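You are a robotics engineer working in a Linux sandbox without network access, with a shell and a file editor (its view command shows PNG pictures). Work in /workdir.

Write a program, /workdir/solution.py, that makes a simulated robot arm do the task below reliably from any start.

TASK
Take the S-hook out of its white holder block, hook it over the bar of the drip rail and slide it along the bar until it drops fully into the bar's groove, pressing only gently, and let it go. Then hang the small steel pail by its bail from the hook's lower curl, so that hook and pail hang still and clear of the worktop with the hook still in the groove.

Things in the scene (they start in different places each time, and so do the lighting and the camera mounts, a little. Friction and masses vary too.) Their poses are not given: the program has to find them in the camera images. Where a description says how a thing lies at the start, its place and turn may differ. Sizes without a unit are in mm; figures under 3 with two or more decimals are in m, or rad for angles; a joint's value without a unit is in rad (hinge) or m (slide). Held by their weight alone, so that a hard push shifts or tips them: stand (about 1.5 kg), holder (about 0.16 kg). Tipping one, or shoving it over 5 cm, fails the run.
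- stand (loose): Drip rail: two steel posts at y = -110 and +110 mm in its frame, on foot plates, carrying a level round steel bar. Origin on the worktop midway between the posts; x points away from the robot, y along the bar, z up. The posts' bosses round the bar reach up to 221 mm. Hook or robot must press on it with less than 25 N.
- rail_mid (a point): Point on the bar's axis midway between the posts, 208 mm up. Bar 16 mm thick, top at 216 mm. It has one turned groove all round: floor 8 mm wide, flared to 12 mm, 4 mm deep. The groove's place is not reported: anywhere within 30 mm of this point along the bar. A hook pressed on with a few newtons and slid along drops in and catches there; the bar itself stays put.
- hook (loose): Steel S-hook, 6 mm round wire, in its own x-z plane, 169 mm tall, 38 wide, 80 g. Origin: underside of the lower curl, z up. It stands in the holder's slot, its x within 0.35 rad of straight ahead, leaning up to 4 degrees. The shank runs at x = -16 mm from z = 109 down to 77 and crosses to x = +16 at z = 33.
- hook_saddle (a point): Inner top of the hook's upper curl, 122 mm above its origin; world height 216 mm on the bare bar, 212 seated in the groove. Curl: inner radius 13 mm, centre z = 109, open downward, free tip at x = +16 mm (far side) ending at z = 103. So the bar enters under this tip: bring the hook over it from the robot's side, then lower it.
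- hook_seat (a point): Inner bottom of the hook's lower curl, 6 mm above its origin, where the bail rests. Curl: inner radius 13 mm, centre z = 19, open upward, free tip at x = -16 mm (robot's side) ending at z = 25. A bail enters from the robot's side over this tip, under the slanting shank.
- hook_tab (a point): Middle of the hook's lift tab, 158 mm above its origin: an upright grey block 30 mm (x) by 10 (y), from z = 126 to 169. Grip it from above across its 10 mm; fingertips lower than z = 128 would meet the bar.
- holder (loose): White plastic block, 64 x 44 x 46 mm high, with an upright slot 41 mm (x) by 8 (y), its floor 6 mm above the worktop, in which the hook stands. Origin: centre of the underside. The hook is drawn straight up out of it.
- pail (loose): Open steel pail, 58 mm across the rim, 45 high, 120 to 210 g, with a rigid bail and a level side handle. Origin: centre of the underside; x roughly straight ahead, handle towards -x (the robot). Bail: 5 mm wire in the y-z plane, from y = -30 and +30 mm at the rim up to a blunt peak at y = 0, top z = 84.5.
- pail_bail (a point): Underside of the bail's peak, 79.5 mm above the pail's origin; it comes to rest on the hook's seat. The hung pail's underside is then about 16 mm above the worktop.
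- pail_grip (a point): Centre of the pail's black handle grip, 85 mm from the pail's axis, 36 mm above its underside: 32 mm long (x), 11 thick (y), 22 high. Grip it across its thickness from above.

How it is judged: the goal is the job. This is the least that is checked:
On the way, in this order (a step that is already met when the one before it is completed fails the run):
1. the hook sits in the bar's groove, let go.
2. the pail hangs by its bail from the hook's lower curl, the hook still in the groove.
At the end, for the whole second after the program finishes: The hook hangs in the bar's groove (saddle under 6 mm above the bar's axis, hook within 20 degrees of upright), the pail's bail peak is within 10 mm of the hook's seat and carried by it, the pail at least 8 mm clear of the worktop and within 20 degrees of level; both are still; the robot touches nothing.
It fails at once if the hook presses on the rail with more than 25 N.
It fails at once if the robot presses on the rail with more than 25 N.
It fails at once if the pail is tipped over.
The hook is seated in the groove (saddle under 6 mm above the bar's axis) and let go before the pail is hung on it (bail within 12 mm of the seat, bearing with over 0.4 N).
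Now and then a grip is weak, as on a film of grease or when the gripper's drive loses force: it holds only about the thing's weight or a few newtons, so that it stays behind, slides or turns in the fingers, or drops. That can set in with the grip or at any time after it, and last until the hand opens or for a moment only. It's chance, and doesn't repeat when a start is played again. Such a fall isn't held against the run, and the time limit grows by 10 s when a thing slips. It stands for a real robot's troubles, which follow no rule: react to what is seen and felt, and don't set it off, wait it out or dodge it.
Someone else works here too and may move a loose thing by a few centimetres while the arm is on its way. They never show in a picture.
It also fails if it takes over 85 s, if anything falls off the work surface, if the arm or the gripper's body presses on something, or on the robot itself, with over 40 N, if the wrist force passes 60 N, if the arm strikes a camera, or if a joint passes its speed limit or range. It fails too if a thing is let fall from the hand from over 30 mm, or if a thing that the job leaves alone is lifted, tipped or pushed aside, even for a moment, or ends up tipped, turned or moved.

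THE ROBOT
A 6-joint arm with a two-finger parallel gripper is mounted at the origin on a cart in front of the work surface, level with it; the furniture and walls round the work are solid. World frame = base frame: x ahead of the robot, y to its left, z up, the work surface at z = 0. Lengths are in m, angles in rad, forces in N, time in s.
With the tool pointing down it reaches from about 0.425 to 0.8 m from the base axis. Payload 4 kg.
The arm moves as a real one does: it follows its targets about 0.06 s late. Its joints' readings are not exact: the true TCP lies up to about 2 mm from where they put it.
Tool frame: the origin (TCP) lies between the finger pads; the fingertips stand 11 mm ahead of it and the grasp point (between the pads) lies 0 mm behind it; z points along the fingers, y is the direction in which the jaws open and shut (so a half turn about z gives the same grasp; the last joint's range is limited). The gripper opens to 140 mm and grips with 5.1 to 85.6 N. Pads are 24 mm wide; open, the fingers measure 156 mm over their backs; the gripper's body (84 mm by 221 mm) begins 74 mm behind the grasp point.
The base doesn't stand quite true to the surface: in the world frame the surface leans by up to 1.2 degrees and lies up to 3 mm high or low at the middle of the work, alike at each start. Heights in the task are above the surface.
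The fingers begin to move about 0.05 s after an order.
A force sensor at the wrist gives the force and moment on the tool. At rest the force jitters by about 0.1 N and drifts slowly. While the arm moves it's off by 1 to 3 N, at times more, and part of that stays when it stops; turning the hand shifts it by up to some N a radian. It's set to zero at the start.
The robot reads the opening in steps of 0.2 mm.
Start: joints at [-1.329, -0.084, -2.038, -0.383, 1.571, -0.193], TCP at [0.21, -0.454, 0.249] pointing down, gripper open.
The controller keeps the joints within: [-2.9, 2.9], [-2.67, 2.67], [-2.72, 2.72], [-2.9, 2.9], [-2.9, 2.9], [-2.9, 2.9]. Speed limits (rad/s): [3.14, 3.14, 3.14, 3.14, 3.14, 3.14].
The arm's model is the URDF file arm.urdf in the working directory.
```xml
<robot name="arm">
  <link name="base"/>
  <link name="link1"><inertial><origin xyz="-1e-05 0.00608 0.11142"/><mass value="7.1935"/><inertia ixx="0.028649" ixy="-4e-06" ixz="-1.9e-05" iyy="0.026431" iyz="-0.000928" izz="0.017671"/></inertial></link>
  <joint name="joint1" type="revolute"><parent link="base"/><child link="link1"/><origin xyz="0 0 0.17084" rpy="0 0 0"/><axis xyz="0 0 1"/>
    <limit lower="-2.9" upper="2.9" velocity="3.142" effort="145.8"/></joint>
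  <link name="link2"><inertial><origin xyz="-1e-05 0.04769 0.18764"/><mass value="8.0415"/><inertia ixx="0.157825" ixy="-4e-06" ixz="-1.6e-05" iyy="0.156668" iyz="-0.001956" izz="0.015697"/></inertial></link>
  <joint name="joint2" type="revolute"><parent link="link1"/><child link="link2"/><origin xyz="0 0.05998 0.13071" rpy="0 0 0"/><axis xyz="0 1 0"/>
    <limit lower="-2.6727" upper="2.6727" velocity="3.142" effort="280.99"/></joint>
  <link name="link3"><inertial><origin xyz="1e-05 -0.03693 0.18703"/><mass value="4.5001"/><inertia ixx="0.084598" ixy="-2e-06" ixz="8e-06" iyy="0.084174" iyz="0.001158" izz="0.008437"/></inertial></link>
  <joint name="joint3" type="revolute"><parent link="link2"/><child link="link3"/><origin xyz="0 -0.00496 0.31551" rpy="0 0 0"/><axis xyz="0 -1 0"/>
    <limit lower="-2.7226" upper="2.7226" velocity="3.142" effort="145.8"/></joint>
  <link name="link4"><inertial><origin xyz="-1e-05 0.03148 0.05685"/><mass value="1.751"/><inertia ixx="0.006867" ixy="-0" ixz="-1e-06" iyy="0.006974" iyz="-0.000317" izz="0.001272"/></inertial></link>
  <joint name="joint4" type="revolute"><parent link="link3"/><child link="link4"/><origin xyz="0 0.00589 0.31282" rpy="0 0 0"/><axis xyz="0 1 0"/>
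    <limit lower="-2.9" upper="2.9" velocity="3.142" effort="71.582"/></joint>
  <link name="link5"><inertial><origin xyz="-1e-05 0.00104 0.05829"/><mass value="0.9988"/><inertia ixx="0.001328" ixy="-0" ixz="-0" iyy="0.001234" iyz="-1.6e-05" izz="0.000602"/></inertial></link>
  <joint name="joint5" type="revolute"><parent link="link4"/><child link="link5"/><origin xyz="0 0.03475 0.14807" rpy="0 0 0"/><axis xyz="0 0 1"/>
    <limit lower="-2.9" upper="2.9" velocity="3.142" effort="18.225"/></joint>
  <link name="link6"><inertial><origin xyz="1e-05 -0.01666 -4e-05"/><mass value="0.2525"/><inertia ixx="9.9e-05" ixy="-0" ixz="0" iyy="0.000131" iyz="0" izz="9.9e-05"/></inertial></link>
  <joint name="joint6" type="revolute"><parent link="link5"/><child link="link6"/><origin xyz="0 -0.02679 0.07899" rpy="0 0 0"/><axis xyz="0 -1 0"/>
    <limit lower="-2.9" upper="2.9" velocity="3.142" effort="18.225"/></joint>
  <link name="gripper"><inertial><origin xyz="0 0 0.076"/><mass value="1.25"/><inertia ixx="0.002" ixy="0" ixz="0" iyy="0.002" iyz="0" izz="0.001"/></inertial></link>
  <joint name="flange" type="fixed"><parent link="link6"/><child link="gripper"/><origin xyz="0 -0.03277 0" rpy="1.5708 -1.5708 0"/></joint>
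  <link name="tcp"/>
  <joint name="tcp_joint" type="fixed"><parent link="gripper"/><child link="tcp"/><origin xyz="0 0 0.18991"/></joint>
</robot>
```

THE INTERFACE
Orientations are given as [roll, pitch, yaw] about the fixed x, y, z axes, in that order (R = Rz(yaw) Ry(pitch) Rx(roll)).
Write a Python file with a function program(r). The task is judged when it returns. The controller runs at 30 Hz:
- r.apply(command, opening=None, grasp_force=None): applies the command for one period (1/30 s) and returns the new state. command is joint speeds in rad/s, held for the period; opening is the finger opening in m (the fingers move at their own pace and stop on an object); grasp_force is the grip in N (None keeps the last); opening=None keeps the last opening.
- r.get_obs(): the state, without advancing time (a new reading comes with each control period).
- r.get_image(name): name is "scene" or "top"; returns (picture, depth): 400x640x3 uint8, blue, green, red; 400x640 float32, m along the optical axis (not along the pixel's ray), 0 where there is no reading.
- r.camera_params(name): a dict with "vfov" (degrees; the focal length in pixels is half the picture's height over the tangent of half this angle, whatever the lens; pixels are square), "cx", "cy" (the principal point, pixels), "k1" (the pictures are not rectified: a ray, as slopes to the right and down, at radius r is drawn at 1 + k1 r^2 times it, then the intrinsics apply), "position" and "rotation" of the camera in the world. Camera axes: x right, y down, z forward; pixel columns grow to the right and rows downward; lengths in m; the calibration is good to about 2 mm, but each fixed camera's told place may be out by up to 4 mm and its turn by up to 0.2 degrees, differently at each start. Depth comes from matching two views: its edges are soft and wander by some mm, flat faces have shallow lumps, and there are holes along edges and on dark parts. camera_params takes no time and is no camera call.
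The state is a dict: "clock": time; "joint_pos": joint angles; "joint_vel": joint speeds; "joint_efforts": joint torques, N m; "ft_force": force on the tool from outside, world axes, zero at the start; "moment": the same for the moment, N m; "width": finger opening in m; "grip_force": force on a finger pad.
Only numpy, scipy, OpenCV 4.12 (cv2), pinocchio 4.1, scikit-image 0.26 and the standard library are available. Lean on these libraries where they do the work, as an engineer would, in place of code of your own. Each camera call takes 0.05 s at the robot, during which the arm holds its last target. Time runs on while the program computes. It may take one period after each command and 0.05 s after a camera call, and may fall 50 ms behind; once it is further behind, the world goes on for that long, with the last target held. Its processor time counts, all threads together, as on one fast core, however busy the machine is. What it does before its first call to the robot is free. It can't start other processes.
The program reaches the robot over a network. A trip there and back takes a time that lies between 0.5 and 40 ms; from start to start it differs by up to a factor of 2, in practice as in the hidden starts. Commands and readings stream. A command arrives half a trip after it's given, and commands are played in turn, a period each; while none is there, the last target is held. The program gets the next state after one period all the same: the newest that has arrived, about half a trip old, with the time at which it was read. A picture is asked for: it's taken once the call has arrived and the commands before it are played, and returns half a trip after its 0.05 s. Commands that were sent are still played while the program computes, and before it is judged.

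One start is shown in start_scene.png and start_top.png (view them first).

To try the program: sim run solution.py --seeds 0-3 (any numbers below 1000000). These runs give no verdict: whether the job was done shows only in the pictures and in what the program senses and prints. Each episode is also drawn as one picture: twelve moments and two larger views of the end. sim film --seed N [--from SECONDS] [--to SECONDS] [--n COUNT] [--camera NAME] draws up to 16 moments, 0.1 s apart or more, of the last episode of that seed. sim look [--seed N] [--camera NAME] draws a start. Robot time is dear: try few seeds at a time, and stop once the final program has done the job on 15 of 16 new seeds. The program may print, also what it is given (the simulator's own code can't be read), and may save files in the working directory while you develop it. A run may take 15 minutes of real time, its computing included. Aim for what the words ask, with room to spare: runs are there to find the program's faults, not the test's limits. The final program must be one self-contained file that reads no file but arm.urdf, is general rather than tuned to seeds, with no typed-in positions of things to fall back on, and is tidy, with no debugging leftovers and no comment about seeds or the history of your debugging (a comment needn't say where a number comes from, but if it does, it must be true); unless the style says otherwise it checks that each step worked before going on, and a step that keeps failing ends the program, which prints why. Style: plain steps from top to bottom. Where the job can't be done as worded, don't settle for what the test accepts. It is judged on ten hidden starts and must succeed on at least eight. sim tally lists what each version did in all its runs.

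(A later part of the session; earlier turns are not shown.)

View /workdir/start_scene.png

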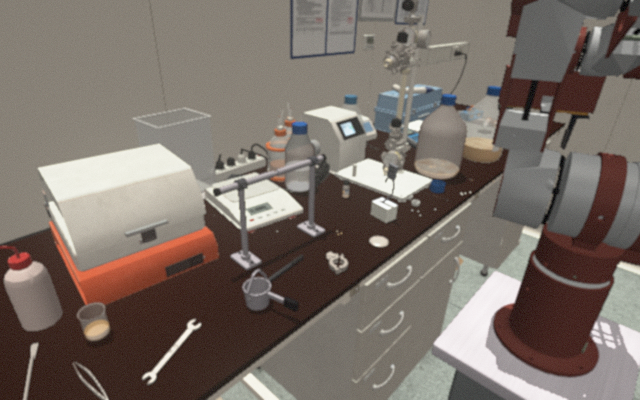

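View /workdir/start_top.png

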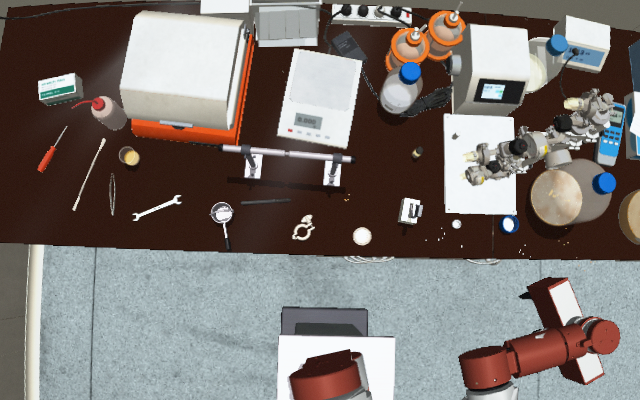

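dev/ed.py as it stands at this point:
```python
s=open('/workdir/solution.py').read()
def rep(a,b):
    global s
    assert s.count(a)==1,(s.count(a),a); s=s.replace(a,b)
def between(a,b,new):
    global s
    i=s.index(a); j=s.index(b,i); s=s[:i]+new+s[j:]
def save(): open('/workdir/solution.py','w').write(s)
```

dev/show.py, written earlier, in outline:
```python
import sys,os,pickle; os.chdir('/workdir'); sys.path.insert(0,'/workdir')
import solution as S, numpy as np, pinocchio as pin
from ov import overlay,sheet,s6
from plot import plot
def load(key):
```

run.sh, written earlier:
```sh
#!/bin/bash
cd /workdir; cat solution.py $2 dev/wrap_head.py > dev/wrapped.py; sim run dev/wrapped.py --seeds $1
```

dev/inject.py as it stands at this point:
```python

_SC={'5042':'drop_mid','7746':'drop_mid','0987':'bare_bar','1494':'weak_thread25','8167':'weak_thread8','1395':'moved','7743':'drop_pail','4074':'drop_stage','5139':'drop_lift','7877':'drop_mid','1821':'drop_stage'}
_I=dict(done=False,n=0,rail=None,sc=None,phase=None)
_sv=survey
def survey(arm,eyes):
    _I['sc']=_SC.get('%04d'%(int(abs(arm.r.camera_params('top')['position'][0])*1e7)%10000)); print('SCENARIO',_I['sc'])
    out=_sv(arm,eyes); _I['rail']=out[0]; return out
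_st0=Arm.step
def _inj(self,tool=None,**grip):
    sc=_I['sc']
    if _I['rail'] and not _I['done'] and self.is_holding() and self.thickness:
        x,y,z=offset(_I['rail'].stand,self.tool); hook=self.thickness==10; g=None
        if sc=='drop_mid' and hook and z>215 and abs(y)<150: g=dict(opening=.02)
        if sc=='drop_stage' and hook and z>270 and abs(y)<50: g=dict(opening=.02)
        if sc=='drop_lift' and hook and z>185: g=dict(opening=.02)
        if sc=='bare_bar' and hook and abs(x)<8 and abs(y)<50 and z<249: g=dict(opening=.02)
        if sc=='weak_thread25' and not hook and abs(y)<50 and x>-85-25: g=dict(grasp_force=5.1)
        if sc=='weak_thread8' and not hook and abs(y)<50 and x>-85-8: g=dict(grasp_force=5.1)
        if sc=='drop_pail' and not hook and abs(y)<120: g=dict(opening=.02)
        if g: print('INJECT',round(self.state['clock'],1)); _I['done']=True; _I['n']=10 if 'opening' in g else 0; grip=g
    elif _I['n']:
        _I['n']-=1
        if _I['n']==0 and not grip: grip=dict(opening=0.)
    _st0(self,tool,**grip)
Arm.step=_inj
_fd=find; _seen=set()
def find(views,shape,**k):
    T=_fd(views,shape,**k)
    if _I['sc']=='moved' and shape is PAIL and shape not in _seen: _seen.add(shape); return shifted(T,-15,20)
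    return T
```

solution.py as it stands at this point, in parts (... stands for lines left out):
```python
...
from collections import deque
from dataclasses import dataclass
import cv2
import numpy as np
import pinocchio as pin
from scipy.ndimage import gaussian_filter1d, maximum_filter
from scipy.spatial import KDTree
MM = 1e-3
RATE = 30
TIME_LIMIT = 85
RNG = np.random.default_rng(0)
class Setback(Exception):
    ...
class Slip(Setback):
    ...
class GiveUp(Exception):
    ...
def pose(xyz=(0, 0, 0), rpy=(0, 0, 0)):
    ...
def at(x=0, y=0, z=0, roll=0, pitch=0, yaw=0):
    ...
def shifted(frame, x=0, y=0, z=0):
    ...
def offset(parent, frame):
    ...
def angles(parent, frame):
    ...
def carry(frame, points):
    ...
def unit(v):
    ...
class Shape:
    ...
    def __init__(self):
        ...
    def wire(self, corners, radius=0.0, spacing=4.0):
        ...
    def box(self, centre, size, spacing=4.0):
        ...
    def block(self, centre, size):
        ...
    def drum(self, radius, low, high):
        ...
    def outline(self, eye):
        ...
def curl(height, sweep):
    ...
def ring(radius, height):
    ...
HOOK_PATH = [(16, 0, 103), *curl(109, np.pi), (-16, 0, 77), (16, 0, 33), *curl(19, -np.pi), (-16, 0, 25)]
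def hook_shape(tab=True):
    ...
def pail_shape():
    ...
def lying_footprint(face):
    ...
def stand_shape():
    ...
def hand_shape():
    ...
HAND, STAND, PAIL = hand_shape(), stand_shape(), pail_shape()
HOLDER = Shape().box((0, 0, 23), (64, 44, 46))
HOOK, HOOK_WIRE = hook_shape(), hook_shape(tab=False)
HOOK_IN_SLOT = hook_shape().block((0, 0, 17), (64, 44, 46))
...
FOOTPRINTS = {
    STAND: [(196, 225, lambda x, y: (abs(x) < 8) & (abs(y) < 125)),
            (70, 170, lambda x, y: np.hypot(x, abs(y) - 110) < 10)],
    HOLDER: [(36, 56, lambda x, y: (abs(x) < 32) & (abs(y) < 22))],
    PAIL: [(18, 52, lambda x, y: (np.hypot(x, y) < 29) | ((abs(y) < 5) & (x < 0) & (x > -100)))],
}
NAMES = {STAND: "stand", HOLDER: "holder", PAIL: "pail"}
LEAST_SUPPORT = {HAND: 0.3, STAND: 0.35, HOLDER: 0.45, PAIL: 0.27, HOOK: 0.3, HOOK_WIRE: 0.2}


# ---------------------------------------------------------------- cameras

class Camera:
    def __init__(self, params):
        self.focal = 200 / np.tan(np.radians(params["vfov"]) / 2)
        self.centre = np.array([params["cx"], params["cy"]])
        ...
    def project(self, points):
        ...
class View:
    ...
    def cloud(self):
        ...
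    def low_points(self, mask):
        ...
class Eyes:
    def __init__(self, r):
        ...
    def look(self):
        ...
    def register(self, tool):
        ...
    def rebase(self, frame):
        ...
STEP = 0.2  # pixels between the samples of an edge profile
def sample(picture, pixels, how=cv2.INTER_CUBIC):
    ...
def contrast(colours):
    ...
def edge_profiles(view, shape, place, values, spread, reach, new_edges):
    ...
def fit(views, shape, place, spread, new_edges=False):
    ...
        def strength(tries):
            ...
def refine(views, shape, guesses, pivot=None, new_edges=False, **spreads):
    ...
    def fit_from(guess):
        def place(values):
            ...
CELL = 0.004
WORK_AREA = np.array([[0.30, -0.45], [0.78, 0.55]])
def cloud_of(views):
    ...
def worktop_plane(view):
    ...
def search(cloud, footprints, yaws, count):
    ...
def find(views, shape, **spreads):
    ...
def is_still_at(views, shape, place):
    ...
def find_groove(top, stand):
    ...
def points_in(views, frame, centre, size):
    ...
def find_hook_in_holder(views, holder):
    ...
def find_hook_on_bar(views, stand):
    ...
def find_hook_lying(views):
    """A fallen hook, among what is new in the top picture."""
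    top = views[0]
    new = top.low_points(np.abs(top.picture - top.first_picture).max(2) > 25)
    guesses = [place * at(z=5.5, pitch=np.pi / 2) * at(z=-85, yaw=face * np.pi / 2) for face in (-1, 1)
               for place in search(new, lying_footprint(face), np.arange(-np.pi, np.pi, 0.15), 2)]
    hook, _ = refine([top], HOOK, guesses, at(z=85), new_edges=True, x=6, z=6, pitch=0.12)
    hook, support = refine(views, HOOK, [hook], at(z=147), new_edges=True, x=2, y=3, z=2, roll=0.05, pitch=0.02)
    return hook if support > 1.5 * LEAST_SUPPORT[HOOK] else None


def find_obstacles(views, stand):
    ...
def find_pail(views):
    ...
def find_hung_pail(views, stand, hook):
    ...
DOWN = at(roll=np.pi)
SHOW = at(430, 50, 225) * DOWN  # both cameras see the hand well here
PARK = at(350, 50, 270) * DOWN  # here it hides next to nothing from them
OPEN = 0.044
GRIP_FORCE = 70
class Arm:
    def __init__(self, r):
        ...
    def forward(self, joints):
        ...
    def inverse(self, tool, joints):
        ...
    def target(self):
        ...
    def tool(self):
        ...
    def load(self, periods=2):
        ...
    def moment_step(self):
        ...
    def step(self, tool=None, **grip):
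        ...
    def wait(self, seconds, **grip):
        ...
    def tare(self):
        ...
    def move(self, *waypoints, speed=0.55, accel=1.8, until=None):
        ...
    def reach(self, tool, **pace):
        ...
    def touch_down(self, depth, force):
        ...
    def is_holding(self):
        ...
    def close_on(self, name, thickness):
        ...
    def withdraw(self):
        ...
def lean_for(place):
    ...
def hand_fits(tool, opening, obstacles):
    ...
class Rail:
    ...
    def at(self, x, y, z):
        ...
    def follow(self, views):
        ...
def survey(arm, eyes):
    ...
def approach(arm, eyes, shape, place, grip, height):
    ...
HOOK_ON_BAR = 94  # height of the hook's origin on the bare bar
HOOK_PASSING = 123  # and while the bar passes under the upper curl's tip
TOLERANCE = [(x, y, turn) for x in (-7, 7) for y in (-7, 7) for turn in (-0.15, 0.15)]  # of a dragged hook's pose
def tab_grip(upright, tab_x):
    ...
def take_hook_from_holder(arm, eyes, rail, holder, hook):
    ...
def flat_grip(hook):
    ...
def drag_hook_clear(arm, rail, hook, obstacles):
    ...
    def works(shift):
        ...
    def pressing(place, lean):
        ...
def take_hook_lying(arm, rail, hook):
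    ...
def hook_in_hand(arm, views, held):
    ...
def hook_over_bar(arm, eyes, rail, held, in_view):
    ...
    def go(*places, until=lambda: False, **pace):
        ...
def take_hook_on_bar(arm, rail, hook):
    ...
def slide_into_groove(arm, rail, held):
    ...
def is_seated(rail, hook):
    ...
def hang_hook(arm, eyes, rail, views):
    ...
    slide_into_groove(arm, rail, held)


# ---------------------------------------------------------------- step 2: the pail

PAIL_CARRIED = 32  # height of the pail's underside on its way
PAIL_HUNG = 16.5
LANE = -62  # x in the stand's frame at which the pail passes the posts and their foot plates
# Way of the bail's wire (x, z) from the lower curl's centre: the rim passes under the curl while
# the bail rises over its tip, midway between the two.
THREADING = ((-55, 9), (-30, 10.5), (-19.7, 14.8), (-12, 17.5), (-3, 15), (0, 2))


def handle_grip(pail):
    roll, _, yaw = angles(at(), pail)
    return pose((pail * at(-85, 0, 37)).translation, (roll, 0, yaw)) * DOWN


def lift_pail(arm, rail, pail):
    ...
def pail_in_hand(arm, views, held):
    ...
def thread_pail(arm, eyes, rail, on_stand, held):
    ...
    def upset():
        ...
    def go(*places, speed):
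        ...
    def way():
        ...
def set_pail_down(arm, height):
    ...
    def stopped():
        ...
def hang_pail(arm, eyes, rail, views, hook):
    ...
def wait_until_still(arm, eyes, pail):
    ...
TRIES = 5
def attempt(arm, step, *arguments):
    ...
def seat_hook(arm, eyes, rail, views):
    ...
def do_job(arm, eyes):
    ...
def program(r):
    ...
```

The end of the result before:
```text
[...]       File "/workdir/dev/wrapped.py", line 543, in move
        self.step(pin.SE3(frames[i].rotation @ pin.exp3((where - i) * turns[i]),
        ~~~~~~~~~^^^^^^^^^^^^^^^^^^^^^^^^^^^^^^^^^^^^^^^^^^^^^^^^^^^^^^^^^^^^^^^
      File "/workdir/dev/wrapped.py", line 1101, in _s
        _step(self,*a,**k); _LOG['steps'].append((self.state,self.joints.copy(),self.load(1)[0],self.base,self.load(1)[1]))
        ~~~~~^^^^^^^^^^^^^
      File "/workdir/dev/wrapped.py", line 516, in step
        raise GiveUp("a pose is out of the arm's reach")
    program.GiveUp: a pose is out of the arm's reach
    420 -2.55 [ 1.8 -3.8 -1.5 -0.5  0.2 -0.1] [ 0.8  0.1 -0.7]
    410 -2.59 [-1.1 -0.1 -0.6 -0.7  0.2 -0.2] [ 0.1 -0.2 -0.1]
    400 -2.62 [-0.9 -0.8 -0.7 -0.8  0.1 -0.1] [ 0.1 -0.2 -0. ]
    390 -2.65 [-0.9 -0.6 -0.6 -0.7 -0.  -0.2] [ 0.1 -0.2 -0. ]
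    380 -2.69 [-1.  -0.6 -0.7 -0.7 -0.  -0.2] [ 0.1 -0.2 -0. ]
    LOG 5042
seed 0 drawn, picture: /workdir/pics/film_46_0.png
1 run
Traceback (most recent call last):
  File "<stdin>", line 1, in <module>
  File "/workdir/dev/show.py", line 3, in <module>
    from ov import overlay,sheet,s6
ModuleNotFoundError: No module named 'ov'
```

```bash
cd /workdir/dev; python3 - <<'E'
from ed import *
import ed
rep("support > 1.5 * LEAST_SUPPORT[HOOK]","support > LEAST_SUPPORT_LYING")
rep("HOOK_WIRE: 0.2}\n","HOOK_WIRE: 0.2}\nLEAST_SUPPORT_LYING = 0.65  # a hook lying flat shows much more of itself\n")
rep('''LANE = -62  # x in the stand's frame at which the pail passes the posts and their foot plates
''','')
rep('''def handle_grip''','''def lane(rail):
    """The x, in the stand's frame, at which the pail passes the posts: clear of their feet if reach allows."""
    return np.clip(475 - rail.stand.translation[0] / MM, -62, -45)


def handle_grip''')
ed.s=ed.s.replace('LANE','lane(rail)')
save()
E
cat > t8.py <<'E'
from show import *
L=load('7746'); g=np.array([(s[0]['clock'],s[0]['grip_force'],s[0]['width']*1e3) for s in L['steps']]); print(g[(g[:,0]>6)&(g[:,0]<8.2)][::2].round(1).tolist())
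from solution import *
L=load('7743')
for t in (18.8,31.9,56.4):
    f=[f for f in L['fits'] if f[1]=='STAND' and abs(f[0]-t)<.06][0]; print(s6(find_pail([view(L,*x) for x in f[2]])))
E
python3 t8.py
python3 - <<'E'
s=open('/workdir/dev/inject.py').read()
s=s.replace("        if sc=='bare_bar' and hook and abs(x)<8 and abs(y)<50 and z<249: g=dict(opening=.02)\n","")
s+='''
_sl=slide_into_groove
def slide_into_groove(arm,rail,held):
    if _I['sc']=='bare_bar' and not _I['done']:
        _I['done']=True; arm.touch_down(10,1.); raise Setback('INJECT let go on the bare bar')
    _sl(arm,rail,held)
'''
open('/workdir/dev/inject.py','w').write(s)
E
rm ../data/shots_*; ./run.sh 1,2,12,15,19 dev/inject.py
```

```text
[[6.0, 0.0, 44.1], [6.3, 0.0, 44.1], [6.4, 0.0, 37.8], [6.5, 0.0, 25.1], [6.5, 0.0, 10.8], [6.6, 69.9, 9.7], [6.7, 69.9, 9.7], [6.7, 69.9, 9.7], [6.8, 9.9, 10.0], [6.9, 0.0, 11.5], [6.9, 0.0, 22.1], [7.0, 0.0, 35.7], [7.1, 0.0, 42.0], [7.1, 0.0, 43.5], [7.2, 0.0, 37.8], [7.3, 0.0, 25.1], [7.3, 0.3, 10.8], [7.4, 70.0, 9.7], [7.5, 70.0, 9.7], [7.5, 70.0, 9.7], [7.6, 9.3, 10.0], [7.7, 0.0, 11.5], [7.7, 0.0, 22.1], [7.8, 0.0, 35.7], [7.9, 0.0, 42.0], [7.9, 0.0, 43.5], [8.0, 0.0, 43.9], [8.1, 0.0, 43.9], [8.1, 0.0, 44.1], [8.2, 0.0, 44.1]]
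[ 513.5 -160.     0.     0.     0.   -15.1]
[505.9 -12.5   3.7  -3.2  -8.   -8.5]
[572.7  62.9   0.    0.    0.   -6.4]
seed 1: ran (13.92 s, 1.67 s of it while the program computed)
  peaks (forces smoothed over 0.04 s; joint_speed as a share of its limit): {'wrist_N': 7.31, 'joint_speed': 0.44}
  printed:
    SCENARIO drop_mid
    INJECT 8.8
    Setback at 9.0 s: the hook slipped out of the fingers.
    The hook has fallen; drawing it clear.
    Giving up: the hook has fallen where the hand cannot get at it.
    LOG 7746
seed 2: ran (48.38 s, 1.96 s of it while the program computed)
  peaks (forces smoothed over 0.04 s; joint_speed as a share of its limit): {'wrist_N': 4.54, 'joint_speed': 0.76}
  printed:
    SCENARIO bare_bar
    Setback at 14.2 s: INJECT let go on the bare bar.
    The hook hangs in the groove at 26.6 s.
    Done: the hook is in the groove and the pail hangs still from it.
    LOG 0987
seed 12: ran (48.59 s, 2.07 s of it while the program computed)
  peaks (forces smoothed over 0.04 s; joint_speed as a share of its limit): {'wrist_N': 5.77, 'joint_speed': 0.64}
  printed:
    SCENARIO drop_pail
    The hook hangs in the groove at 19.0 s.
    INJECT 26.9
    Setback at 27.8 s: the pail dropped out of the fingers.
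    Done: the hook is in the groove and the pail hangs still from it.
    LOG 7743
seed 15: ran (12.41 s, 1.39 s of it while the program computed)
  peaks (forces smoothed over 0.04 s; joint_speed as a share of its limit): {'wrist_N': 7.28, 'joint_speed': 0.53}
  printed:
    SCENARIO drop_mid
    INJECT 7.8
    Setback at 8.0 s: the hook slipped out of the fingers.
    The hook has fallen; drawing it clear.
    Giving up: the hook has fallen where the hand cannot get at it.
    LOG 7877
seed 19: ran (13.57 s, 1.29 s of it while the program computed)
  peaks (forces smoothed over 0.04 s; joint_speed as a share of its limit): {'wrist_N': 4.55, 'joint_speed': 0.44}
  printed:
    SCENARIO drop_stage
    INJECT 9.0
    Setback at 9.1 s: the hook slipped out of the fingers.
    The hook has fallen; drawing it clear.
    Giving up: the hook has fallen where the hand cannot get at it.
    LOG 1821
seed 1 drawn, picture: /workdir/pics/film_51_1.png
seed 2 drawn, picture: /workdir/pics/film_51_2.png
seed 12 drawn, picture: /workdir/pics/film_51_12.png
seed 15 drawn, picture: /workdir/pics/film_51_15.png
seed 19 drawn, picture: /workdir/pics/film_51_19.png
5 run
```

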